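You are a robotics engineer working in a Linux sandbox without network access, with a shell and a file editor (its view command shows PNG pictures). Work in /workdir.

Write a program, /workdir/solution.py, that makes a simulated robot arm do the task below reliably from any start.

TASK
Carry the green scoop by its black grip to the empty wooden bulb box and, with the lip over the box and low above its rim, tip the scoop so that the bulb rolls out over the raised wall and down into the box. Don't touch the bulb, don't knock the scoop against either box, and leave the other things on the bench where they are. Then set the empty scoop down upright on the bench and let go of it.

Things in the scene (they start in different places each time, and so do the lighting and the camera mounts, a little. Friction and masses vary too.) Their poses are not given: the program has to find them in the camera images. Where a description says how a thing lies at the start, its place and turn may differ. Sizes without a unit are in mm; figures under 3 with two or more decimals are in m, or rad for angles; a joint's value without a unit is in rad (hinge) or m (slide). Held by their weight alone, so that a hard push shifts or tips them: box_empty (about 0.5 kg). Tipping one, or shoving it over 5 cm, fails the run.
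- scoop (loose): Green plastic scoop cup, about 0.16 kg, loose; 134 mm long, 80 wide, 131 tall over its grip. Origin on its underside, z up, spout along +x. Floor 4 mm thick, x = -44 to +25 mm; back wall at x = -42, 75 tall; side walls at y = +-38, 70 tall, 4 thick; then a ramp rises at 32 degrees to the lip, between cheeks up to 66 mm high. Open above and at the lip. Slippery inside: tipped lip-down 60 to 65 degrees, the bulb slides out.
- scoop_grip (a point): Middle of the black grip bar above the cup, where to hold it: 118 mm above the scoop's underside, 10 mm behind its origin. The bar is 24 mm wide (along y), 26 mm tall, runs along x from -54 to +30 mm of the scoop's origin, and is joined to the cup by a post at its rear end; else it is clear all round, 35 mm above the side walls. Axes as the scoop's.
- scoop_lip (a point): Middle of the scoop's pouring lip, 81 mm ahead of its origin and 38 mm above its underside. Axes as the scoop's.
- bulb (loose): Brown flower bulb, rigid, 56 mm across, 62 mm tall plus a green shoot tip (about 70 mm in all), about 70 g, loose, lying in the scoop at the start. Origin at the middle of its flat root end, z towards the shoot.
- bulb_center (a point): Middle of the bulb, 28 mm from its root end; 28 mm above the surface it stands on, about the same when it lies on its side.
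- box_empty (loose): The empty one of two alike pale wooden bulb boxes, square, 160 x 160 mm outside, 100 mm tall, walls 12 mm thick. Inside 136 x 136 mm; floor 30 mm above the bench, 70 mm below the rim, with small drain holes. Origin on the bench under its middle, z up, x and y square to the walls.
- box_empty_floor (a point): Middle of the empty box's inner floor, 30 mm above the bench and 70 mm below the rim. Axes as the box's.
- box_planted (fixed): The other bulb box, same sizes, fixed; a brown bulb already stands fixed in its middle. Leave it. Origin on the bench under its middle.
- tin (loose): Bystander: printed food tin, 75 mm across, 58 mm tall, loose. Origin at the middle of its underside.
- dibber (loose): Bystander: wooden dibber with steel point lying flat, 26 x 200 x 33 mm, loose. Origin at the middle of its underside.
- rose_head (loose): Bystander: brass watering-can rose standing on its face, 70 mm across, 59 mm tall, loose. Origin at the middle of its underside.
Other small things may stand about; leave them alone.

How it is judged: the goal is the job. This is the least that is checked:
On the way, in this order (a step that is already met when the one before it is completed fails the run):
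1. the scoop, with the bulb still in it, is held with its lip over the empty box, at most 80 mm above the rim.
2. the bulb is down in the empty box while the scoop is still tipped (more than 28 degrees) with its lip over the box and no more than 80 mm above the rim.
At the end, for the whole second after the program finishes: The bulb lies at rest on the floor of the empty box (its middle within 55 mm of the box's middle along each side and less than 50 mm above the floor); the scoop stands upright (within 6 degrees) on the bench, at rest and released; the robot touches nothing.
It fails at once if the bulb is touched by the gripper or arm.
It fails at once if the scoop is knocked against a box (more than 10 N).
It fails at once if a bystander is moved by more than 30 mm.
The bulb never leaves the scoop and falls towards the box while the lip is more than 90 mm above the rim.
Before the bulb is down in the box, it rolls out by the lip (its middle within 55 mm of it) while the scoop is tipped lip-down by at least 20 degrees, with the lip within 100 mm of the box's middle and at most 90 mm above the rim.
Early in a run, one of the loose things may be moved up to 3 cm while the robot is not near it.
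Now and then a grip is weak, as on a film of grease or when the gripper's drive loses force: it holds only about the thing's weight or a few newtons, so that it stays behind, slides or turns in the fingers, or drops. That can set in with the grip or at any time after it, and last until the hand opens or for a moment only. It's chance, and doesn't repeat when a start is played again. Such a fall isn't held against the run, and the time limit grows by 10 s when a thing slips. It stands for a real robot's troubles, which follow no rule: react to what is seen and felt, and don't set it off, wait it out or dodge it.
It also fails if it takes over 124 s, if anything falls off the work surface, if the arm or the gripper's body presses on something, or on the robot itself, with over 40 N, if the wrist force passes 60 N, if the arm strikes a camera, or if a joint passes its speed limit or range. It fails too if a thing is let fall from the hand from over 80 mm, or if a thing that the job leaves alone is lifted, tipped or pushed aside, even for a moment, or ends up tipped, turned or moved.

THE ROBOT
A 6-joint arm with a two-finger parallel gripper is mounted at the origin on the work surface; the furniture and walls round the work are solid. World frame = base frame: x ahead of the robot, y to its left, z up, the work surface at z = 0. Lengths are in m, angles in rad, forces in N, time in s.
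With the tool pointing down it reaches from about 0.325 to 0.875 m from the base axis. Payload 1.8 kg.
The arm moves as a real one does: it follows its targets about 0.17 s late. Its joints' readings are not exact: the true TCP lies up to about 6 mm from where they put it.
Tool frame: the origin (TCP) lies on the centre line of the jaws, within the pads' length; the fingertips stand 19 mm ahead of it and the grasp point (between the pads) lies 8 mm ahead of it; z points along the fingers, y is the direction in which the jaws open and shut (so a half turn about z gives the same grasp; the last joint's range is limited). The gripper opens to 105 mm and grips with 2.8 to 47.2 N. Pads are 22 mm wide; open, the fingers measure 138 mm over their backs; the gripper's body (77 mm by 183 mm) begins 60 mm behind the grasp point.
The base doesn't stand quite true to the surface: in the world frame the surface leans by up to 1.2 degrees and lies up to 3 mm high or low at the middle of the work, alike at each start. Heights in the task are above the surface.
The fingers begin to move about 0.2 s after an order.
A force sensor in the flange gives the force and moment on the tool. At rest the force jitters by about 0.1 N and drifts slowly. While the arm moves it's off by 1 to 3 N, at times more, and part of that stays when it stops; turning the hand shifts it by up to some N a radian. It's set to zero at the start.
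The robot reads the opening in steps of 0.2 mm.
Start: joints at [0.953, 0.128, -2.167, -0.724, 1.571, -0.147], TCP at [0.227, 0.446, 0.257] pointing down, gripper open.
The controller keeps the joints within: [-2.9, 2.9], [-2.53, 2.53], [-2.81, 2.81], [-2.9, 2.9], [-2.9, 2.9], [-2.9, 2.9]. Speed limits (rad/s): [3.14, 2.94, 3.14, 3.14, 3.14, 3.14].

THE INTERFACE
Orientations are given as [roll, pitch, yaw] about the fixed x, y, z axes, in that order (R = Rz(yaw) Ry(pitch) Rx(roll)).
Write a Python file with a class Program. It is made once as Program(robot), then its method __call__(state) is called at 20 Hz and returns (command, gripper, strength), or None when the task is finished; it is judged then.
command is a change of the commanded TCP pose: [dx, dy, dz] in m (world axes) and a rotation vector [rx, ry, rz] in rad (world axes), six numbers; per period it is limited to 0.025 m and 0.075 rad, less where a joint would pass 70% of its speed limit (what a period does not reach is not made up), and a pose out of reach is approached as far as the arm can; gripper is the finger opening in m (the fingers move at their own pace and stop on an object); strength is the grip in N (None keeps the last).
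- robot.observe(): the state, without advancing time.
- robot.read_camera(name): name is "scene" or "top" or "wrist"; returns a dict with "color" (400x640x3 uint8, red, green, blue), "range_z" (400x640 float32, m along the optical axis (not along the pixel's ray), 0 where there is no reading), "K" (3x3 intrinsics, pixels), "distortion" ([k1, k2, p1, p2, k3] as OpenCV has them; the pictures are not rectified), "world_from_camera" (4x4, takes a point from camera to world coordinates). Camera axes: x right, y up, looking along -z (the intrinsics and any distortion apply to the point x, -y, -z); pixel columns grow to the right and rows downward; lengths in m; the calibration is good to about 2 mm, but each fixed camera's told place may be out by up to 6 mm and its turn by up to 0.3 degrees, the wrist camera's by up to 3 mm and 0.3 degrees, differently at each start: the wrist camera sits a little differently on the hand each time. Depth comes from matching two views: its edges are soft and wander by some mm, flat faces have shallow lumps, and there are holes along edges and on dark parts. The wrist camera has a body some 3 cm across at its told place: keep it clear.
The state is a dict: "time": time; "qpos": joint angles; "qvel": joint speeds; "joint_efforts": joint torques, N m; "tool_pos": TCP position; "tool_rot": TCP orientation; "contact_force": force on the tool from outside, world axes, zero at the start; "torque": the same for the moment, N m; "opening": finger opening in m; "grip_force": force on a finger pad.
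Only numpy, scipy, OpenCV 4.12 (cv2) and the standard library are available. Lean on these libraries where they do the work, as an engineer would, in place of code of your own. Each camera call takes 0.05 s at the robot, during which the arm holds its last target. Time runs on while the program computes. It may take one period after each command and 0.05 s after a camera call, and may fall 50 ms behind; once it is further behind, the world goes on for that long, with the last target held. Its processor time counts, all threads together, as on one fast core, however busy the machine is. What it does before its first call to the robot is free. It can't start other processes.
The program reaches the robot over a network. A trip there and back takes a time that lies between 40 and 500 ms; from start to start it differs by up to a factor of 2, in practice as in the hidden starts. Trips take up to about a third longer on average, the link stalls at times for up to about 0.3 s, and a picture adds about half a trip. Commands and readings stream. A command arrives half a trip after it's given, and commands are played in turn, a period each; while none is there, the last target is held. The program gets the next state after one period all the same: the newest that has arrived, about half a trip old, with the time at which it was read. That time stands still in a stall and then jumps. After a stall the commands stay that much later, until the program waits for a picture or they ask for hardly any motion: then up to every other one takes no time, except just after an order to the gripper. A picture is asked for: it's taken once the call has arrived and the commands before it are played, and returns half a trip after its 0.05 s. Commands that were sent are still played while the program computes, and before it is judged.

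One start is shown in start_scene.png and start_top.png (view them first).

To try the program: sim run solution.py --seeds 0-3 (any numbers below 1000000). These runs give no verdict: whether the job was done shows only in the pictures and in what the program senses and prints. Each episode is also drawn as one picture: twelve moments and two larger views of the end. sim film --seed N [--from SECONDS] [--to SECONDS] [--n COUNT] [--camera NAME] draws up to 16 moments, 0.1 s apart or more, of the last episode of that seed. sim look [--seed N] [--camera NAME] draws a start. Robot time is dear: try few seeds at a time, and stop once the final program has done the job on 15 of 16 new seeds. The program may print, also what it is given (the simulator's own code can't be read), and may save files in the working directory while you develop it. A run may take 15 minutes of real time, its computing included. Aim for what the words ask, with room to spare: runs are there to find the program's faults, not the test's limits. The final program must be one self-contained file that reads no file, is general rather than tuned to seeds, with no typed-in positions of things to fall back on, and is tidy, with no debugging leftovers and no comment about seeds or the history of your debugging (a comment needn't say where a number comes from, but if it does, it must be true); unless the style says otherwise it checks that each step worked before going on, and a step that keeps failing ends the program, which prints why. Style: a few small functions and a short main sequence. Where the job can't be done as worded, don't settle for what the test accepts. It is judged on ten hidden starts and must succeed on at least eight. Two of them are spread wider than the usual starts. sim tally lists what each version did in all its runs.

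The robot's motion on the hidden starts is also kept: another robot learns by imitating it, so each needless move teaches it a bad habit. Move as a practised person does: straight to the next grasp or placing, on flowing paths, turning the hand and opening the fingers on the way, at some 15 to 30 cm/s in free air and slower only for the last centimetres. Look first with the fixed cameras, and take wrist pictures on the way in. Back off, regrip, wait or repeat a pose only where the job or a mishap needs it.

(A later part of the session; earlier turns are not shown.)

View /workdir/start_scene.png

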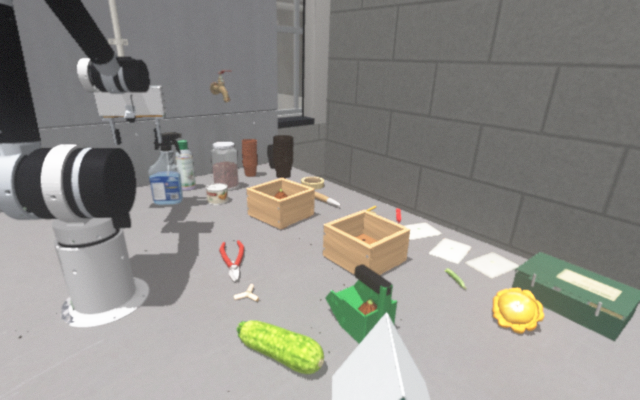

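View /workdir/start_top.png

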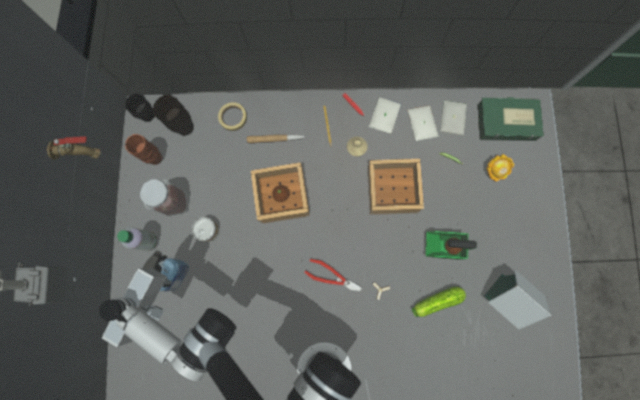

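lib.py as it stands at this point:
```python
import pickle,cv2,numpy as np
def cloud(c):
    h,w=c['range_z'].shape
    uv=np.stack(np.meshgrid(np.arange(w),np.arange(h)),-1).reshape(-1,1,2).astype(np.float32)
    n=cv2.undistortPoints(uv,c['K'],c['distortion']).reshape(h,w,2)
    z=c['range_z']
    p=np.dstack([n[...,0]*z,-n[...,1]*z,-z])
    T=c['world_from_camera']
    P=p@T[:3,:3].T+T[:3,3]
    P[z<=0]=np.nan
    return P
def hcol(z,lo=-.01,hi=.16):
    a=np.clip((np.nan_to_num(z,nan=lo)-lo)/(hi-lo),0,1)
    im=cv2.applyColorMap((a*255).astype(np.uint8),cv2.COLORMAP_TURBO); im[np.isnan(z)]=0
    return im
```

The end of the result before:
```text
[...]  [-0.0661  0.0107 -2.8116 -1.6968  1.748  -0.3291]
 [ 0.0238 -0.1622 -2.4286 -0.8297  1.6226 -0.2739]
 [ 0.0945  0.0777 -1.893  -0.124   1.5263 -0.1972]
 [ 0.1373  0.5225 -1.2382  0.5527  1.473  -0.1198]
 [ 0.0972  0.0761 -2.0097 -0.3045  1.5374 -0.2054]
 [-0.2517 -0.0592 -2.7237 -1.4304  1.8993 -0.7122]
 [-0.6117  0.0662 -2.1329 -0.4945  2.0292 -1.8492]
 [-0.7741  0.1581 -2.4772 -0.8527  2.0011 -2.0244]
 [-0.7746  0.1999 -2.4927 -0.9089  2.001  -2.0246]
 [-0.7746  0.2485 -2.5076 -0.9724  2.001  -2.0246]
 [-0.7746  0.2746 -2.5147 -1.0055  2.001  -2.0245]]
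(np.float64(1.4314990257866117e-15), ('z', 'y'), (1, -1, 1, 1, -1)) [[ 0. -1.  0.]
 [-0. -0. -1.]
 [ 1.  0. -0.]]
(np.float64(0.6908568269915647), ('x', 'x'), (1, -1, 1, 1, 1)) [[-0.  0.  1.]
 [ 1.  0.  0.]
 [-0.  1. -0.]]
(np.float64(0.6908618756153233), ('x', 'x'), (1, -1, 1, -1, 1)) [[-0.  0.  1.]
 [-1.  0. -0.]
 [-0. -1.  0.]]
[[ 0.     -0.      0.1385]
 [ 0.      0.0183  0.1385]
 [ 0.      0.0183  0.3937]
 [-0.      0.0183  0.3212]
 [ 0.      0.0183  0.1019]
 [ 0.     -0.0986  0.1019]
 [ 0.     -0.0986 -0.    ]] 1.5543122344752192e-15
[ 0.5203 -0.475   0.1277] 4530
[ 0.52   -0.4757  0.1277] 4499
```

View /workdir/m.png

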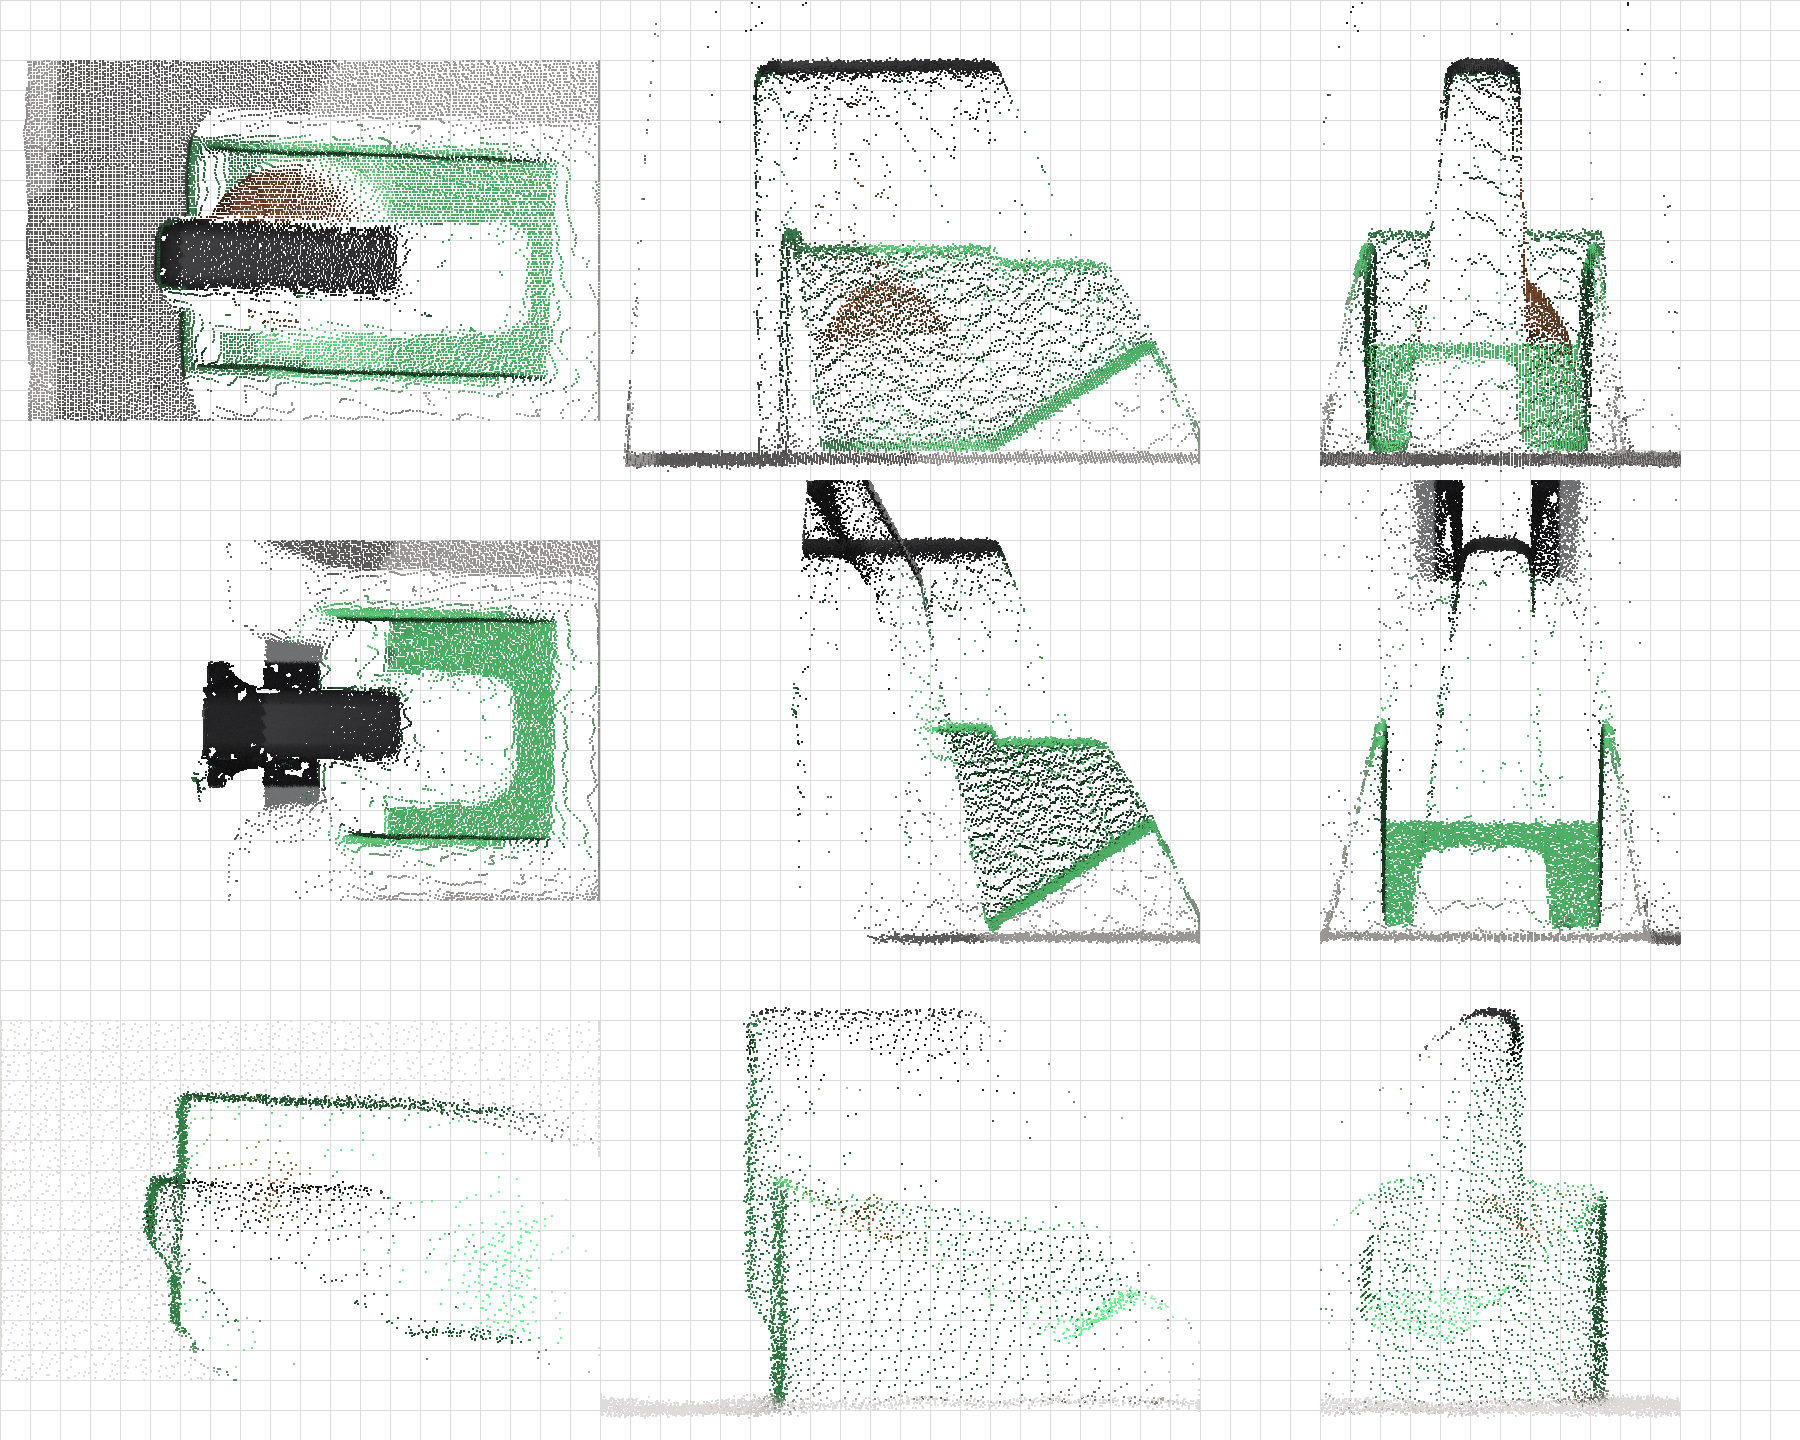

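```bash
cd /workdir; python3 - <<'E'
from lib import *
from scipy.spatial.transform import Rotation as Ro
np.set_printoptions(precision=4,suppress=True,linewidth=200)
for s in range(8):
  d=pickle.load(open(f'data/s{s}.pkl','rb'));st=d['state']
  T=np.eye(4);T[:3,:3]=Ro.from_euler('xyz',st['tool_rot']).as_matrix();T[:3,3]=st['tool_pos']
  M=np.linalg.inv(T)@d['wrist']['world_from_camera']
  X=cloud(d['wrist']).reshape(-1,3);m=(X[:,2]>.2)&(X[:,2]<.3)&(X[:,0]>.27)&(X[:,1]>.45)
  print(M[:3,3],Ro.from_matrix(M[:3,:3]).as_euler('xyz'),np.percentile(X[m],[1,99],axis=0).ravel())
log,pics=pickle.load(open('d2/p.pkl','rb'))
c=pics[1];st=c['state'];R=Ro.from_euler('xyz',st['tool_rot']).as_matrix()
X=(cloud(c).reshape(-1,3)-st['tool_pos'])@R;V=c['color'].reshape(-1,3).max(1)
m=(X[:,2]<.03)&(abs(abs(X[:,1])-.035)<.003)&(V<35);print(np.percentile(X[m],[1,99],axis=0))
import time
c=d['top'];t=time.time();cloud(c);print(time.time()-t)
hsv=cv2.cvtColor(c['color'],cv2.COLOR_RGB2HSV);P=cloud(c)
for n,(x,y) in dict(toolbox=(.76,-.56),cuc=(.2,-.33),bench=(.35,.2),packet=(.82,-.2)).items():
  m=np.linalg.norm(P[...,:2]-[x,y],axis=2)<.015;print(n,np.percentile(hsv[m],[5,50,95],axis=0).T.tolist())
for i in (1,7,8):
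  hsv=cv2.cvtColor(pics[i]['color'],cv2.COLOR_RGB2HSV);m=(hsv[...,0]>55)&(hsv[...,0]<85)&(hsv[...,1]>60);m[:,:250]=0;m[:,420:]=0
  print(np.percentile(hsv[m],[2,10,50,95],axis=0).T.tolist(),hsv[230,340],hsv[225,312],hsv[75,262])
import scipy;print(scipy.__version__,np.__version__)
E
```

```text
[ 0.0654 -0.0052 -0.1348] [ 2.8966 -0.0003  1.5708] [0.2776 0.4506 0.21   0.3539 0.4968 0.2497]
[ 0.0654 -0.0052 -0.1348] [ 2.8966 -0.0003  1.5707] [0.2751 0.4509 0.2096 0.3522 0.4986 0.2504]
[ 0.0654 -0.0052 -0.1348] [ 2.8966 -0.0004  1.5708] [0.2772 0.4507 0.2086 0.3522 0.496  0.2496]
[ 0.0654 -0.0052 -0.1348] [ 2.8966 -0.0003  1.5708] [0.2772 0.4509 0.2099 0.3549 0.4985 0.2511]
[ 0.0654 -0.0052 -0.1348] [ 2.8967 -0.0003  1.5708] [0.2778 0.4509 0.2075 0.3556 0.499  0.2471]
[ 0.0654 -0.0052 -0.1348] [ 2.8966 -0.0003  1.5708] [0.2793 0.4508 0.2085 0.3574 0.4999 0.2483]
[ 0.0654 -0.0052 -0.1348] [ 2.8966 -0.0004  1.5707] [0.2781 0.4508 0.2099 0.3549 0.4981 0.2518]
[ 0.0654 -0.0052 -0.1348] [ 2.8966 -0.0003  1.5708] [0.2768 0.4508 0.2102 0.3544 0.4987 0.2503]
[[-0.0088 -0.0379 -0.0264]
 [ 0.0129  0.038   0.018 ]]
0.019901037216186523
toolbox [[60.0, 73.0, 90.0], [10.7, 81.0, 104.69999999999997], [32.7, 78.0, 85.89999999999999]]
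cuc [[60.0, 83.0, 120.0], [2.0, 7.0, 11.0], [109.0, 112.0, 115.0]]
bench [[66.7, 90.0, 105.0], [4.0, 9.0, 13.0], [109.35, 113.0, 115.0]]
packet [[60.0, 83.0, 98.0], [4.0, 7.0, 10.0], [183.0, 186.0, 188.15]]
[[65.0, 67.0, 67.0, 69.0], [82.0, 120.0, 135.0, 142.0], [50.0, 53.0, 160.0, 200.0]] [120   8  64] [ 11 161 103] [ 10  10 156]
[[64.0, 67.0, 68.0, 69.0], [87.0, 120.0, 128.0, 139.0], [49.0, 58.0, 116.0, 220.0]] [150  16  31] [ 0  9 30] [ 13 127 124]
[[66.0, 67.0, 68.0, 69.0], [83.0, 120.0, 131.0, 137.0], [44.0, 61.0, 113.0, 130.0]] [45 18 29] [90 21 24] [ 11 151  93]
1.16.1 2.3.5
```

```bash
cd /workdir; cat > solution.py <<'E'
"""Pour a flower bulb from a scoop into the empty box, then set the scoop down.

A pose is [x, y, z, yaw, pitch], with a roll added for the scoop as seen. The
hand's pose is that of the TCP, pitch 0 pointing down. The scoop's pose is that
of the middle of its grip bar, positive pitch tipping the lip down.
"""
from collections import namedtuple

import cv2
import numpy as np
from scipy import ndimage
from scipy.optimize import least_squares
from scipy.spatial.transform import Rotation

# Arm
PERIOD = 0.05
SHOULDER, SIDE_OFFSET, UPPER_ARM, FOREARM, WRIST_LINK, TOOL = 0.277, 0.0732, 0.3937, 0.3212, 0.2038, 0.1972
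JOINT_LOW = np.array([-2.8, -2.0, -2.78, -2.1, 0.4, -2.8])
JOINT_HIGH = np.array([2.8, 2.0, -0.35, 2.1, 2.74, 2.8])
CAMERA_OFFSET = np.array([0.0654, -0.0052, -0.1348])
CAMERA_TURN = Rotation.from_euler("xyz", [2.8966, 0.0, 1.5708]).as_matrix()
HAND_OUTLINE = np.array([[x, y, z] for x in (-0.039, 0.039) for y in (-0.092, -0.045, 0.0, 0.045, 0.092)
                         for z in (-0.052, -0.12)] + [[0.08, 0.0, -0.12]])

# Motion
FREE_SPEED, LIFT_SPEED, NEAR_SPEED, TOUCH_SPEED = 0.28, 0.18, 0.12, 0.04
TURN_SPEED, TIP_SPEED, JOINT_SPEED = 1.2, 0.75, 1.6
EASING = np.hanning(13)[1:-1] / np.hanning(13).sum()
OPEN, FIRM_GRIP, SOFT_GRIP = 0.07, 45.0, 8.0
STANDOFF = 0.09

# Scoop, relative to the middle of its grip. Parts are boxes: middle, half sizes, pitch.
GRIP_HEIGHT, BAR_WIDTH = 0.118, 0.024
LIP = np.array([0.091, 0.0, -0.080])
FOOT = np.array([[-0.044, 0.0, -0.118], [0.035, 0.0, -0.118], LIP])
BAR = [([-0.002, 0.0, 0.0], [0.042, 0.012, 0.013], 0.0)]
CUP = [([0.0005, 0.0, -0.116], [0.0345, 0.04, 0.002], 0.0),
       ([-0.032, 0.0, -0.0805], [0.002, 0.04, 0.0375], 0.0),
       ([-0.038, 0.0, -0.054], [0.005, 0.012, 0.064], 0.0),
       ([0.0635, 0.0, -0.0985], [0.033, 0.04, 0.002], -0.5585),
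       ([0.0005, 0.038, -0.083], [0.0345, 0.002, 0.035], 0.0),
       ([0.0005, -0.038, -0.083], [0.0345, 0.002, 0.035], 0.0),
       ([0.06, 0.038, -0.081], [0.026, 0.002, 0.029], 0.0),
       ([0.06, -0.038, -0.081], [0.026, 0.002, 0.029], 0.0)]

# Boxes and pouring. The grip travels high enough for the scoop to swing freely above a rim.
RIM, FLOOR, RIM_HALF = 0.100, 0.030, 0.074
CARRY_HEIGHT = RIM + 0.147
LIP_SETBACK = 0.033
CARRY_TIP, POUR_TIP, EXTRA_TIP = np.radians([10.0, 71.0, 8.0])
LEANS = np.radians([30.0, 40.0, 20.0, 10.0, 0.0])
REST_MARGIN, REST_LOOK_GAP = 0.05, 0.03
MAX_TRIES = 4

# Bench map: a grid over the space in front of the robot.
CELL, MAP_CORNER, MAP_SHAPE = 0.005, np.array([-0.1, -0.9]), (220, 360)

# How the scoop sits in the hand: side is +1 with the wrist camera towards the lip, else -1;
# lean is how far the hand leans back from the scoop's upright; slide is the grip in the tool frame.
Hold = namedtuple("Hold", "side lean slide")


class Failure(Exception):
    """The job cannot go on."""


class Dropped(Exception):
    """The scoop is not between the fingers."""


class Slipping(Exception):
    """The scoop is in the fingers, but not held well enough to pour."""


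# ---------------------------------------------------------------- geometry

def wrap(angle):
    return (angle + np.pi) % (2 * np.pi) - np.pi


def heading(yaw):
    return np.stack([np.cos(yaw), np.sin(yaw)], axis=-1)


def scoop_turn(pose):
    return Rotation.from_euler("ZYX"[:np.shape(pose)[-1] - 3], pose[..., 3:])


def hand_turn(pose):
    return Rotation.from_euler("ZY", pose[..., 3:5]) * Rotation.from_euler("X", np.pi)


def in_frame(points, pose):
    return (points - pose[:3]) @ scoop_turn(pose).as_matrix()


def hand_for(scoop, hold):
    """Hand poses that put the scoop at the given poses, with the last joint within a half turn of zero."""
    hand = np.array(scoop, float)[..., :5]
    bearing = np.arctan2(hand[..., 1], hand[..., 0]) - 0.15
    hand[..., 3] = bearing + wrap(hand[..., 3] + (hold.side < 0) * np.pi - bearing)
    hand[..., 4] = hold.side * (hand[..., 4] - hold.lean)
    hand[..., :3] -= hand_turn(hand).apply(hold.slide)
    return hand


def scoop_for(hand, hold):
    grip = hand[:3] + hand_turn(hand).apply(hold.slide)
    return np.r_[grip, hand[3] + (hold.side < 0) * np.pi, hold.side * hand[4] + hold.lean, 0.0]


def backed_off(hand, distance):
    return hand - np.r_[hand_turn(hand).apply([0.0, 0.0, distance]), 0.0, 0.0]


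def raised(pose, z):
    return np.r_[pose[:2], z, pose[3:]]


def solve_arm(hands):
    """Joint angles for hand poses, and where the fourth joint then is."""
    turn = hand_turn(hands)
    wrist = hands[:, :3] - turn.apply([0.0, 0.0, TOOL])
    reach = np.sqrt(np.maximum(wrist[:, 0] ** 2 + wrist[:, 1] ** 2 - SIDE_OFFSET ** 2, 1e-6))
    q1 = np.arctan2(wrist[:, 1], wrist[:, 0]) - np.arctan2(SIDE_OFFSET, reach)
    flange = Rotation.from_matrix([[0, -1, 0], [0, 0, -1], [1, 0, 0]])
    slope, q5, spin = (Rotation.from_euler("z", -q1[:, None]) * turn * flange.inv()).as_euler("YZY").T
    out, up = reach - WRIST_LINK * np.sin(slope), wrist[:, 2] - WRIST_LINK * np.cos(slope) - SHOULDER
    bend = np.arccos(np.clip((out ** 2 + up ** 2 - UPPER_ARM ** 2 - FOREARM ** 2) / (2 * UPPER_ARM * FOREARM), -1, 1))
    q2 = np.arctan2(out, up) - np.arctan2(FOREARM * np.sin(bend), UPPER_ARM + FOREARM * np.cos(bend))
    joint4 = np.c_[heading(q1) * out[:, None], up + SHOULDER]
    return np.c_[q1, q2, -bend, slope - q2 - bend, q5, -spin], joint4


# ---------------------------------------------------------------- perception

class View:
    """One picture as coloured points in the world, with their heights above the bench."""

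    def __init__(self, picture, step, plane=None):
        depth = np.ascontiguousarray(picture["range_z"][::step, ::step])
        window = np.ones((3, 3), np.uint8)
        jump = cv2.dilate(depth, window) - cv2.erode(np.where(depth > 0, depth, np.float32(9)), window)
        rows, cols = np.nonzero((depth > 0) & (jump < 0.06 * step * depth))
        pixels = np.c_[cols, rows].astype(np.float32)[:, None] * step
        rays = cv2.undistortPoints(pixels, picture["K"], picture["distortion"])[:, 0]
        self.camera = picture["world_from_camera"]
        local = np.c_[rays[:, 0], -rays[:, 1], -np.ones(len(rays))] * depth[rows, cols, None]
        self.points = local @ self.camera[:3, :3].T + self.camera[:3, 3]
        hue, sat, self.value = cv2.cvtColor(picture["color"], cv2.COLOR_RGB2HSV)[rows * step, cols * step].T
        self.green = (hue > 57) & (hue < 77) & (sat > 105) & (self.value > 25)
        self.brown = (hue > 3) & (hue < 26) & (sat > 50) & (self.value > 20)
        self.dark = (self.value < 100) & (sat < 90)
        self.grey = sat < 50
        self.plane = self.fit_bench(plane)
        self.height = self.points[:, 2] - bench_level(self.plane, self.points)

    def fit_bench(self, known):
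        """The bench as z = a x + b y + c. If its slope is known, only its level is fitted."""
        points = self.points[self.grey & (abs(self.points[:, 2]) < 0.035)][::5]
        if known is not None:
            points = points[np.argsort(np.linalg.norm(points - self.camera[:3, 3], axis=1))[:3000]]
            offset = np.median(points[:, 2] - bench_level(known, points)) if len(points) > 100 else 0.0
            return known + [0.0, 0.0, offset]
        for tolerance in (0.015, 0.008, 0.005, 0.004):
            plane = np.linalg.lstsq(np.c_[points[:, :2], np.ones(len(points))], points[:, 2], rcond=None)[0]
            points = points[abs(points[:, 2] - bench_level(plane, points)) < tolerance]
        return plane

    def hand(self):
        """The hand's pose at the moment a wrist picture was taken."""
        turn = self.camera[:3, :3] @ CAMERA_TURN.T
        return np.r_[self.camera[:3, 3] - turn @ CAMERA_OFFSET, Rotation.from_matrix(turn).as_euler("ZYX")[:2]]


def bench_level(plane, points):
    return points[..., :2] @ plane[:2] + plane[2]


def thin(points, count):
    return points[::len(points) // count + 1]


def cells(points):
    index = np.floor((points[..., :2] - MAP_CORNER) / CELL).astype(int)
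    return tuple(np.moveaxis(np.clip(index, 0, np.array(MAP_SHAPE) - 1), -1, 0))


def cell_middle(index):
    return MAP_CORNER + (np.asarray(index) + 0.5) * CELL


def rasterise(points, values):
    """The greatest value in each cell of the bench map, -1 where there is no point."""
    grid = np.full(MAP_SHAPE, -1.0, np.float32)
    np.maximum.at(grid, cells(points), values.astype(np.float32))
    return grid


def surface_distance(points, parts):
    """Signed distance from points in the scoop's frame to the nearest of the parts."""
    middle, half, pitch = map(np.array, zip(*parts))
    x, y, z = (points[:, None] - middle).transpose(2, 0, 1)
    c, s = np.cos(pitch), np.sin(pitch)
    beyond = abs(np.stack([c * x - s * z, y, s * x + c * z])) - half.T[:, None]
    return (np.linalg.norm(np.maximum(beyond, 0), axis=0) + np.minimum(beyond.max(axis=0), 0)).min(axis=1)


def fit_scoop(cup, bar, guesses):
    """Fit the scoop's shape to points on its cup and bar; None if it does not explain them."""
    if len(cup) < 60 or len(bar) < 15:
        return None
    cup, bar = thin(cup, 300), thin(bar, 150)

    def misfit(pose):
        return np.r_[surface_distance(in_frame(cup, pose), CUP), surface_distance(in_frame(bar, pose), BAR)]

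    def refine(guess):
        return least_squares(lambda step: misfit(guess + step), np.zeros(6), x_scale=[0.01] * 3 + [0.15] * 3,
                             loss="cauchy", f_scale=0.003, max_nfev=15, ftol=1e-3)

    guesses = sorted(guesses, key=lambda pose: np.minimum(abs(misfit(pose)), 0.03).mean())[:3]
    guess, fit = min(((guess, refine(guess)) for guess in guesses), key=lambda pair: pair[1].cost)
    close = abs(fit.fun) < 0.005
    return guess + fit.x if close[:len(cup)].mean() > 0.7 and close[len(cup):].mean() > 0.5 else None


def find_scoop(view):
    """The scoop standing in view: a patch of green with a dark bar above it. None if there is none."""
    green = view.points[view.green & (view.height > 0) & (view.height < 0.25)]
    patches, count = ndimage.label(ndimage.binary_dilation(rasterise(green, green[:, 2]) > -1, iterations=3))
    patch = patches[cells(green)]
    for label in np.argsort(-np.bincount(patch, minlength=count + 1))[:3]:
        cup = green[patch == label]
        if len(cup) < 60:
            break
        above = view.points[view.dark & (view.height > 0.11)]
        above = above[(np.linalg.norm(above[:, :2] - np.median(cup[:, :2], axis=0), axis=1) < 0.11)
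                      & (above[:, 2] < np.percentile(cup[:, 2], 3) + 0.145)]
        if len(above):
            grip = np.median(above, axis=0) - [0.0, 0.0, 0.012]
            pose = fit_scoop(cup, above, [np.r_[grip, yaw, 0.0, 0.0] for yaw in np.arange(16) * np.pi / 8])
            if pose is not None:
                return pose
    return None


def measure_hold(view, hold):
    """How the scoop sits in the hand in a wrist picture, and its pose; it may have turned or slid."""
    hand = view.hand()
    local = hand_turn(hand).inv().apply(view.points - hand[:3])
    near = (np.linalg.norm(local, axis=1) < 0.16) & (abs(local[:, 1]) < 0.048)
    between_pads = (np.linalg.norm(local, axis=1) < 0.07) & (abs(local[:, 1]) < 0.007) & (local[:, 2] > -0.042)
    guesses = [scoop_for(hand, hold._replace(lean=hold.lean + turn)) for turn in np.radians(np.arange(-90, 91, 15))]
    scoop = fit_scoop(view.points[near & view.green], view.points[between_pads & view.dark], guesses)
    if scoop is None:
        raise Slipping("the scoop cannot be made out in the hand")
    slide = hand_turn(hand).inv().apply(scoop[:3] - hand[:3])
    return Hold(hold.side, scoop[4] - hold.side * hand[4], slide), scoop


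def bulb_in_scoop(view, scoop):
    x, y, z = in_frame(view.points[view.brown], scoop).T
    floor = np.maximum(-0.114, LIP[2] - (LIP[0] - x) * np.tan(np.radians(32.0)))
    return np.sum((x > -0.03) & (x < LIP[0]) & (abs(y) < 0.033) & (z > floor + 0.008) & (z < -0.035)) > 25


def in_box(points, box):
    """Distance of points from a box's middle, measured square to its walls; a box is [x, y, yaw]."""
    return abs((points[:, :2] - box[:2]) @ heading(box[2] + np.array([0.0, np.pi / 2])).T).max(axis=1)


def bulb_in_box(view, box):
    return np.sum((in_box(view.points, box) < 0.055) & (view.height > FLOOR + 0.025) & (view.height < RIM)
                  & view.brown) > 20


def refit_box(view, box, other):
    """The box's pose fitted to its rim; unchanged if too little of the rim is in view."""
    rim = view.points[view.brown & (abs(view.height - RIM) < 0.008)]
    rim = thin(rim[(in_box(rim, box) < RIM_HALF + 0.045) & (in_box(rim, other) > RIM_HALF + 0.016)], 400)
    if len(rim) < 60:
        return box
    fit = least_squares(lambda step: np.r_[in_box(rim, box + step) - RIM_HALF, step * [0.5, 0.5, 0.05]], np.zeros(3),
                        x_scale=[0.01, 0.01, 0.1], loss="soft_l1", f_scale=0.004, max_nfev=20)
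    return box + fit.x if np.mean(abs(fit.fun) < 0.009) > 0.8 else box


def find_boxes(view):
    """The empty and the planted box: the two best matches of a square rim round a lower inside."""
    rim = (rasterise(view.points, view.brown & (abs(view.height - RIM) < 0.015)) > 0).astype(np.float32)
    offsets = np.mgrid[-24:25, -24:25].reshape(2, -1).T * CELL
    yaws = np.radians(np.arange(0, 90, 7.5))
    scores = []
    for yaw in yaws:
        distance = in_box(offsets, np.array([0.0, 0.0, yaw])).reshape(49, 49)
        ring, inside = abs(distance - RIM_HALF) < 0.006, distance < 0.06
        scores.append(cv2.filter2D(rim, -1, ring / ring.sum() - inside / inside.sum()))
    scores, boxes = np.array(scores), []
    for _ in range(2):
        turn, row, col = np.unravel_index(scores.argmax(), scores.shape)
        if scores[turn, row, col] < 0.35:
            raise Failure("the two boxes are not both in view")
        boxes.append(np.r_[cell_middle([row, col]), yaws[turn]])
        scores[:, max(row - 22, 0):row + 23, max(col - 22, 0):col + 23] = 0
    empty, planted = sorted(boxes, key=lambda box: bulb_in_box(view, box))
    if bulb_in_box(view, empty) or not bulb_in_box(view, planted):
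        raise Failure("the empty box cannot be told from the planted one")
    return refit_box(view, empty, planted), refit_box(view, planted, empty)


class BenchMap:
    """What stands on the bench besides the scoop: how tall it is, and how far off it is from each spot."""

    def __init__(self, view, scoop):
        x, y, _ = in_frame(view.points, scoop).T
        is_scoop = (x > -0.06) & (x < 0.105) & (abs(y) < 0.055)
        below_arm = view.height < 0.3
        points, height = view.points[below_arm], np.where(is_scoop, 0.0, view.height)[below_arm]
        tops = ndimage.median_filter(rasterise(points, height), 3)
        self.tops = ndimage.maximum_filter(tops, 11)
        bench_value = np.median(view.value[view.grey & (abs(view.height) < 0.004)])
        plain = (is_scoop | (view.grey & (view.value < 1.35 * bench_value)))[below_arm]
        marked = rasterise(points, ~plain | (abs(height) > 0.008))
        things = ndimage.uniform_filter((marked > 0).astype(float), 3) > 0.4
        unseen = ndimage.binary_opening(marked < 0, np.ones((9, 9)))
        self.room = ndimage.distance_transform_edt(~(things | unseen)) * CELL


# ---------------------------------------------------------------- planning

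def strain(hands, bench):
    """A cost for each hand pose that grows near the joint limits and is huge if the pose cannot be taken."""
    joints, joint4 = solve_arm(hands)
    margin = np.minimum(joints - JOINT_LOW, JOINT_HIGH - joints)
    outline = hands[:, None, :3] + HAND_OUTLINE @ hand_turn(hands).as_matrix().transpose(0, 2, 1)
    outline = np.concatenate([outline, joint4[:, None] - [0.0, 0.0, 0.08]], axis=1)
    headroom = (outline[..., 2] - bench.tops[cells(outline)]).min(axis=1)
    return (np.sum(np.maximum(0.35 - margin, 0) ** 2, axis=1) * 5 + np.maximum(0.035 - headroom, 0) * 20
            + 100.0 * ((margin.min(axis=1) < 0) | (headroom < 0.005)))


def pouring_poses(box, plane, yaw, tips):
    """Scoop poses that keep the lip short of the box's middle and the grip at the carrying height."""
    yaw, tips = np.broadcast_arrays(yaw, tips)
    behind = LIP_SETBACK + LIP[0] * np.cos(tips) + LIP[2] * np.sin(tips)
    z = np.full(tips.shape, bench_level(plane, box) + CARRY_HEIGHT)
    return np.concatenate([box[:2] - heading(yaw) * behind[..., None], np.stack([z, yaw, tips], axis=-1)], axis=-1)


def travel_cost(start, ends):
    change = ends - start
    return np.linalg.norm(change[..., :3], axis=-1) + 0.12 * abs(change[..., 3])


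def plan_pour(scoop, hold, box, plane, bench):
    """The cheapest direction to pour in with a given hold, and its cost."""
    yaws = scoop[3] + np.arange(36) * np.pi / 18
    lifted = raised(hand_for(scoop, hold), bench_level(plane, scoop) + CARRY_HEIGHT)
    tipping = pouring_poses(box, plane, yaws[:, None], np.linspace(CARRY_TIP, POUR_TIP + EXTRA_TIP, 4))
    tipping = hand_for(tipping.reshape(-1, 5), hold).reshape(len(yaws), -1, 5)
    carrying = np.linspace(lifted, tipping[:, 0], 5, endpoint=False, axis=1)
    paths = np.concatenate([carrying, tipping], axis=1)
    cost = travel_cost(lifted, tipping[:, 0]) + strain(paths.reshape(-1, 5), bench).reshape(len(yaws), -1).max(axis=1)
    cost += 100.0 * (np.ptp(tipping[..., 3], axis=1) > 1.0)
    return yaws[cost.argmin()], cost.min()


def plan_hold(hand, scoop, box, plane, bench):
    """The way to take the scoop that makes the whole job easiest on the arm."""
    def cost(hold):
        grasp = hand_for(scoop, hold)
        return (0.08 * abs(grasp[3] - hand[3]) + 0.4 * abs(hold.lean - LEANS[0])
                + strain(np.array([grasp, backed_off(grasp, STANDOFF)]), bench).max()
                + plan_pour(scoop, hold, box, plane, bench)[1])

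    holds = [Hold(side, lean, np.zeros(3)) for side in (1, -1) for lean in LEANS]
    costs = [cost(hold) for hold in holds]
    if min(costs) > 100:
        raise Failure("there is no way to hold the scoop and pour within the arm's reach")
    return holds[np.argmin(costs)]


def plan_rest(hand, hold, plane, bench):
    """The nearest pose in which the scoop can stand on bare bench, well clear of everything."""
    spots = cell_middle(np.argwhere(bench.room[::3, ::3] > 0.07) * 3)
    yaws = scoop_for(hand, hold)[3] + np.radians([0, -20, 20, -45, 45, -90, 90])
    spots, yaws = np.repeat(spots, len(yaws), axis=0), np.tile(yaws, len(spots))
    room = np.minimum(*[bench.room[cells(spots + ahead * heading(yaws))] for ahead in (-0.008, 0.055)]) - 0.054
    rests = np.c_[spots, bench_level(plane, spots) + GRIP_HEIGHT, yaws, np.zeros(len(yaws))][room > 0.035]
    hands = hand_for(rests, hold)
    cost = travel_cost(hand, hands) + 10 * np.maximum(REST_MARGIN - room[room > 0.035], 0)
    best = np.argsort(cost)[:600]
    above = hands[best] + [0.0, 0.0, CARRY_HEIGHT - GRIP_HEIGHT, 0.0, 0.0]
    cost = cost[best] + np.max([strain(poses, bench) for poses in (hands[best], above, (above + hand) / 2)], axis=0)
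    if not len(cost) or cost.min() > 100:
        raise Failure("there is no free spot for the scoop")
    return rests[best[cost.argmin()]]


def swing(start, end):
    """Poses from start to end: a straight line, bowed outwards if that would pass too near the base."""
    for bow in np.arange(0.0, 0.3, 0.02):
        path = np.linspace(start, end, 21)
        outwards = path[10, :2] / np.linalg.norm(path[10, :2])
        path[:, :2] += bow * np.sin(np.linspace(0, np.pi, 21))[:, None] * outwards
        elbow = solve_arm(path)[0][:, 2]
        if elbow.min() >= min(-2.6, elbow[0], elbow[-1]):
            break
    return path[1:]


def trajectory(start, legs, turn_speed):
    """One pose a period along legs of (pose or poses, speed), eased in and out and with rounded corners."""
    path = np.vstack([start] + [poses for poses, _ in legs])
    speeds = np.concatenate([np.full(len(np.atleast_2d(poses)), speed) for poses, speed in legs])
    steps = np.diff(path, axis=0)
    durations = np.max([np.linalg.norm(steps[:, :3], axis=1) / speeds, np.linalg.norm(steps[:, 3:], axis=1) / turn_speed,
                        abs(np.diff(solve_arm(path)[0], axis=0)).max(axis=1) / JOINT_SPEED], axis=0)
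    times = np.r_[0.0, np.cumsum(durations + 1e-6)]
    ticks = np.arange(2 - len(EASING), np.ceil(times[-1] / PERIOD) + len(EASING)) * PERIOD
    return np.array([np.convolve(np.interp(ticks, times, axis), EASING, "valid") for axis in path.T]).T


# ---------------------------------------------------------------- the job

class Program:
    def __init__(self, robot):
        self.robot = robot
        self.state = robot.observe()
        self.hand = np.r_[self.state["tool_pos"], self.state["tool_rot"][[2, 1]]]
        self.opening, self.strength = self.state["opening"], FIRM_GRIP
        self.plane = self.bench = self.box = self.planted = self.scoop = self.hold = None
        self.steps = self.job()

    def __call__(self, state):
        self.state = state
        try:
            command = next(self.steps, None)
        except Failure as failure:
            print(f"Stopped: {failure}.")
            return None
        return None if command is None else (command, self.opening, self.strength)

    def job(self):
        self.survey()
        yield from self.approach()
        for _ in range(MAX_TRIES):
            try:
                yield from self.grasp()
                try:
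                    yield from self.pour()
                except Slipping as trouble:
                    print(f"Setting the scoop down to take it anew: {trouble}.")
                yield from self.set_down()
            except Dropped as trouble:
                print(f"Looking for the scoop: {trouble}.")
            view = yield from self.let_go()
            if not bulb_in_scoop(view, self.scoop):
                self.check_result(view)
                return
        raise Failure(f"the bulb is still in the scoop after {MAX_TRIES} tries")

    # Steps

    def survey(self):
        top = View(self.robot.read_camera("top"), 1)
        self.plane = top.plane
        self.box, self.planted = find_boxes(top)
        self.scoop = find_scoop(top)
        if self.scoop is None:
            self.scoop = self.search(["scene"])
        self.bench = BenchMap(top, self.scoop)

    def approach(self):
        """Go to the standoff above the grip and measure the scoop from there; returns that view."""
        self.hold = plan_hold(self.hand, self.scoop, self.box, self.plane, self.bench)
        self.opening = OPEN
        standoff = backed_off(hand_for(self.scoop, self.hold), STANDOFF)
        yield from self.move([(swing(self.hand, standoff + [0.0, 0.0, 0.03, 0.0, 0.0]), FREE_SPEED), (standoff, LIFT_SPEED)])
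        view = self.look("wrist")
        self.scoop = find_scoop(view)
        if self.scoop is None:
            raise Failure("the scoop is not under the hand")
        return view

    def grasp(self):
        grasp = hand_for(self.scoop, self.hold)
        grasp[3] = self.hand[3] + wrap(grasp[3] - self.hand[3])
        yield from self.move([(backed_off(grasp, 0.05), LIFT_SPEED), (grasp, NEAR_SPEED)])
        self.opening, self.strength = 0.0, FIRM_GRIP
        yield from self.wait(PERIOD)
        self.box = refit_box(self.look("top"), self.box, self.planted)
        yield from self.wait(2.0, until=lambda: self.state["grip_force"] > 0.7 * FIRM_GRIP)
        if abs(self.state["opening"] - BAR_WIDTH) > 0.004 or self.state["grip_force"] < 0.5 * FIRM_GRIP:
            raise Dropped("the fingers did not close firmly on the grip")

    def pour(self):
        """Carry the scoop to the box and tip it about its lip until the bulb is out."""
        yaw, _ = plan_pour(self.scoop, self.hold, self.box, self.plane, self.bench)
        ready = self.pouring_hands(yaw, CARRY_TIP, CARRY_TIP)[0]
        lifted = raised(self.hand, ready[2])
        yield from self.move([(lifted, LIFT_SPEED), (swing(lifted, ready), FREE_SPEED)], watch=self.feel_grip)
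        view = self.check_hold()
        self.box = refit_box(view, self.box, self.planted)
        for start, end in ((CARRY_TIP, POUR_TIP), (POUR_TIP, POUR_TIP + EXTRA_TIP)):
            yield from self.move([(self.pouring_hands(yaw, start, end), NEAR_SPEED)], TIP_SPEED, self.feel_grip)
            if not bulb_in_scoop(self.check_hold(), self.scoop):
                return
        raise Slipping("the bulb did not roll out")

    def set_down(self):
        """Bring the scoop upright above a free spot, look at it there, and lower it until the bench bears it."""
        rest = plan_rest(self.hand, self.hold, self.plane, self.bench)
        low = hand_for(rest + [0.0, 0.0, REST_LOOK_GAP, 0.0, 0.0], self.hold)
        high = raised(low, low[2] + CARRY_HEIGHT - GRIP_HEIGHT - REST_LOOK_GAP)
        legs = [(raised(self.hand, max(high[2], self.hand[2])), LIFT_SPEED), (swing(raised(self.hand, high[2]), high), FREE_SPEED)]
        yield from self.move(legs + [(low, LIFT_SPEED)], watch=self.feel_scoop)
        self.hold, self.scoop = measure_hold(self.look("wrist"), self.hold)
        rest[2] = bench_level(self.plane, rest) + GRIP_HEIGHT
        down = hand_for(rest, self.hold)
        self.strength = SOFT_GRIP
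        free = self.state["contact_force"][2]
        yield from self.move([(raised(down, down[2] + 0.012), NEAR_SPEED), (raised(down, down[2] - 0.002), TOUCH_SPEED)])
        for _ in range(6):
            yield from self.settle(until=lambda: self.state["contact_force"][2] > free + 2.5)
            if self.state["contact_force"][2] > free + 1.2:
                return
            self.feel_scoop()
            yield from self.move([(raised(self.hand, self.hand[2] - 0.003), TOUCH_SPEED)])
        raise Failure("the scoop does not meet the bench")

    def let_go(self):
        """Open, withdraw and find where the scoop stands; returns a wrist view of it."""
        self.opening, self.strength = OPEN, FIRM_GRIP
        yield from self.wait(2.0, until=lambda: self.state["opening"] > BAR_WIDTH + 0.01)
        yield from self.move([(backed_off(self.hand, STANDOFF), LIFT_SPEED)])
        view = self.look("wrist")
        self.scoop = find_scoop(view)
        if self.scoop is None:
            self.scoop = self.search(["top", "scene"])
            view = yield from self.approach()
        return view

    def check_result(self, view):
        if max(abs(self.scoop[4:])) > np.radians(6.0):
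            raise Failure("the scoop does not stand upright")
        views = (view if name == "wrist" else self.look(name) for name in ("wrist", "top", "scene"))
        if not any(bulb_in_box(view, self.box) for view in views):
            raise Failure("the scoop is empty, but the bulb cannot be seen in the box")
        print("Done: the bulb is in the box and the scoop stands on the bench.")

    # Sensing

    def look(self, camera):
        """A view from a camera. The wrist camera, which shares the arm's errors, also updates the bench's level."""
        view = View(self.robot.read_camera(camera), 2 if camera == "wrist" else 1, self.plane)
        if camera == "wrist":
            self.plane = view.plane
        return view

    def search(self, cameras):
        for camera in cameras:
            scoop = find_scoop(self.look(camera))
            if scoop is not None:
                return scoop
        raise Failure("the scoop is not seen standing anywhere")

    def check_hold(self):
        """A wrist view in which the scoop is still where it was in the hand."""
        view, before = self.look("wrist"), self.hold
        self.hold, self.scoop = measure_hold(view, before)
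        if abs(self.hold.lean - before.lean) > np.radians(7.0) or np.linalg.norm(self.hold.slide) > 0.012:
            raise Slipping("it has shifted in the fingers")
        return view

    def feel_scoop(self):
        if self.state["opening"] < BAR_WIDTH - 0.008:
            raise Dropped("it has left the fingers")

    def feel_grip(self):
        self.feel_scoop()
        if self.state["grip_force"] < 0.3 * FIRM_GRIP:
            raise Slipping("the grip has gone weak")

    # Moving

    def pouring_hands(self, yaw, start, end):
        return hand_for(pouring_poses(self.box, self.plane, yaw, np.linspace(start, end, 8)), self.hold)

    def step_to(self, pose):
        turn = hand_turn(pose) * hand_turn(self.hand).inv()
        command, self.hand = np.r_[pose[:3] - self.hand[:3], turn.as_rotvec()], pose
        return command

    def move(self, legs, turn_speed=TURN_SPEED, watch=lambda: None):
        """Follow the legs; if the watch raises, brake smoothly before passing that on."""
        velocity = np.zeros(5)
        for pose in trajectory(self.hand, legs, turn_speed):
            try:
                watch()
            except (Dropped, Slipping):
                for share in (0.8, 0.6, 0.4, 0.2):
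                    yield self.step_to(self.hand + share * velocity)
                raise
            velocity = pose - self.hand
            yield self.step_to(pose)

    def wait(self, seconds, until=lambda: False):
        for _ in range(round(seconds / PERIOD)):
            if until():
                return
            yield np.zeros(6)

    def settle(self, until):
        """Wait until the readings show the arm at rest at its target."""
        yield from self.wait(1.5, lambda: until() or (np.linalg.norm(self.state["tool_pos"] - self.hand[:3]) < 0.004
                                                      and abs(self.state["qvel"]).max() < 0.005))
E
cat > off.py <<'E'
import pickle,time,sys,glob,cv2,numpy as np
from solution import *
np.set_printoptions(precision=3,suppress=True,linewidth=200)
log,pics=pickle.load(open('d2/p.pkl','rb'))
H=np.array([np.r_[l['tool_pos'],l['tool_rot'][[2,1]]] for l in log]);print(abs(solve_arm(H)[0]-np.array([l['qpos'] for l in log])).max(0))
ims=[]
for s in range(8):
    d=pickle.load(open(f'data/s{s}.pkl','rb'));t=[time.process_time()]
    top=View(d['top'],1);t.append(time.process_time())
    box,pl=find_boxes(top);t.append(time.process_time())
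    sc=find_scoop(top);t.append(time.process_time())
    b=BenchMap(top,sc);t.append(time.process_time())
    hold=plan_hold(H[0],sc,box,top.plane,b);t.append(time.process_time())
    yaw,c=plan_pour(sc,hold,box,top.plane,b)
    hp=hand_for(pouring_poses(box,top.plane,yaw,np.array([POUR_TIP])),hold)[0]
    rest=plan_rest(hp,hold,top.plane,b);t.append(time.process_time())
    print(s,box,sc,find_scoop(View(d['scene'],1,top.plane)),hold[:2],round(wrap(yaw),2),round(c,2),rest,np.diff(t))
    im=cv2.applyColorMap((np.clip(b.room/.12,0,1)*255).astype(np.uint8),cv2.COLORMAP_BONE)
    for p,col in((sc,(0,200,0)),(rest,(0,0,255)),(pouring_poses(box,top.plane,yaw,np.array([0.]))[0],(255,0,0))):
        o=p[:2]+np.array([[-.044,-.04],[.08,-.04],[.091,0],[.08,.04],[-.044,.04]])@heading(p[3]+np.array([0,np.pi/2]))
        cv2.polylines(im,[np.array(cells(o)).T[:,::-1].astype(np.int32).copy()],True,col)
    im[b.room==0]=(0,120,160)
    ims.append(cv2.resize(im[::-1,::-1],None,fx=1.7,fy=1.7))
cv2.imwrite('m.png',np.vstack([np.hstack(ims[i:i+2]) for i in (0,2,4,6)]))
plane=View(pickle.load(open('data/s5.pkl','rb'))['top'],1).plane
for c in pics:
    if c['name']!='wrist': continue
    t=time.process_time();v=View(c,2,plane);sc=find_scoop(v);t1=time.process_time()
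    try: h,s2=measure_hold(v,Hold(1,.5,np.zeros(3)))
    except Slipping: h=s2=None
    print(v.plane,sc,sc is not None and bulb_in_scoop(v,sc),h,s2,s2 is not None and bulb_in_scoop(v,s2),refit_box(v,np.array([.46,.11,0]),np.array([.58,-.17,1.3])),round(t1-t,3),round(time.process_time()-t1,3))
E
OMP_NUM_THREADS=1 python3 off.py
```

View /workdir/m.png

```text
[0.013 0.012 0.041 0.083 0.025 0.013]
0 [ 0.496 -0.09   0.048] [ 0.402 -0.239  0.124  5.634 -0.    -0.087] [ 0.393 -0.247  0.123 -0.622 -0.079 -0.039] (1, np.float64(0.17453292519943295)) -0.65 0.22 [ 0.458 -0.312  0.124 -0.649  0.   ] [0.048 0.082 0.041 0.04  0.024 0.016]
1 [ 0.585 -0.111  0.192] [ 0.584 -0.321  0.12   3.714 -0.035  0.017] [ 0.59  -0.329  0.12   3.685 -0.04   0.044] (-1, np.float64(0.5235987755982988)) -2.57 0.28 [ 0.412 -0.238  0.12   3.714  0.   ] [0.031 0.081 0.039 0.033 0.023 0.017]
2 [ 0.572 -0.001  0.057] [ 0.365 -0.454  0.121  5.555 -0.021  0.042] [ 0.361 -0.45   0.117  5.578 -0.024  0.007] (1, np.float64(0.3490658503988659)) -0.73 0.55 [ 0.533 -0.267  0.122 -0.728  0.   ] [0.032 0.082 0.034 0.032 0.023 0.017]
3 [ 0.53  -0.049  0.038] [ 0.393 -0.331  0.126  0.11  -0.017  0.047] [ 0.393 -0.318  0.116  0.117 -0.016 -0.054] (1, np.float64(0.3490658503988659)) 0.46 0.28 [ 0.623 -0.253  0.124  0.46   0.   ] [0.028 0.082 0.037 0.033 0.024 0.014]
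4 [ 0.574 -0.136  1.47 ] [ 0.535 -0.33   0.117  3.929 -0.087 -0.014] [ 0.533 -0.335  0.123  3.907 -0.036  0.003] (-1, np.float64(0.5235987755982988)) -2.35 0.3 [ 0.458 -0.328  0.118  3.929  0.   ] [0.028 0.081 0.032 0.032 0.023 0.015]
5 [0.482 0.107 0.094] [ 0.518 -0.48   0.111  1.065 -0.07   0.021] [ 0.523 -0.474  0.12   1.061 -0.005  0.009] (1, np.float64(0.5235987755982988)) 1.24 0.51 [0.623 0.318 0.111 1.24  0.   ] [0.028 0.08  0.039 0.037 0.023 0.016]
6 [ 0.617  0.21  -0.04 ] [ 0.441 -0.37   0.124  1.892 -0.021  0.007] [ 0.438 -0.365  0.123  1.811 -0.012  0.025] (-1, np.float64(0.5235987755982988)) 1.89 0.52 [0.427 0.243 0.12  3.463 0.   ] [0.029 0.081 0.046 0.032 0.023 0.015]
7 [0.531 0.018 1.448] [ 0.633 -0.283  0.124  2.001 -0.032  0.051] [ 0.626 -0.287  0.118  2.016 -0.018  0.015] (-1, np.float64(0.5235987755982988)) 2.0 0.21 [0.638 0.257 0.123 2.001 0.   ] [0.028 0.082 0.04  0.033 0.023 0.019]
[ 0.006 -0.002 -0.007] [ 0.523 -0.472  0.115  1.066 -0.003  0.001] True None None False [0.46 0.11 0.  ] 0.056 0.002
[ 0.006 -0.002 -0.007] [ 0.523 -0.472  0.115  1.071 -0.01  -0.   ] True None None False [0.46 0.11 0.  ] 0.054 0.001
[ 0.006 -0.002 -0.006] [ 0.518 -0.47   0.116  1.088  0.005 -0.011] False Hold(side=1, lean=np.float64(0.4664106982352182), slide=array([-0.003, -0.001,  0.012])) [ 0.514 -0.473  0.116  1.093 -0.036 -0.036] False [0.46 0.11 0.  ] 0.041 0.042
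[ 0.006 -0.002 -0.006] [ 0.518 -0.467  0.235  1.097  0.007 -0.006] False Hold(side=1, lean=np.float64(0.48565866206069114), slide=array([-0.004,  0.001,  0.011])) [ 0.515 -0.472  0.235  1.097 -0.02  -0.009] False [0.46 0.11 0.  ] 0.048 0.045
[ 0.006 -0.002 -0.005] [0.39  0.075 0.271 0.303 0.01  0.002] False Hold(side=1, lean=np.float64(0.4863244996655191), slide=array([-0.004,  0.001,  0.011])) [ 0.385  0.073  0.272  0.303 -0.003 -0.   ] False [0.457 0.12  0.077] 0.05 0.043
[ 0.006 -0.002 -0.007] [ 0.449  0.105  0.284  0.295  0.119 -0.003] True Hold(side=1, lean=np.float64(0.4808892950556478), slide=array([-0.004,  0.   ,  0.011])) [ 0.441  0.102  0.286  0.291  0.658 -0.009] True [0.459 0.121 0.085] 0.052 0.045
[ 0.006 -0.002 -0.007] None False Hold(side=1, lean=np.float64(0.4758106432275635), slide=array([-0.003,  0.001,  0.011])) [0.503 0.12  0.272 0.311 1.176 0.023] False [0.459 0.122 0.08 ] 0.051 0.042
[ 0.006 -0.002 -0.007] None False Hold(side=1, lean=np.float64(0.4741814517698453), slide=array([-0.004,  0.   ,  0.011])) [0.507 0.122 0.27  0.314 1.222 0.019] False [0.459 0.122 0.08 ] 0.061 0.039
[ 0.006 -0.002 -0.005] [ 0.378 -0.149  0.115  1.223 -0.008  0.   ] False None None False [0.458 0.121 0.084] 0.054 0.004
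```

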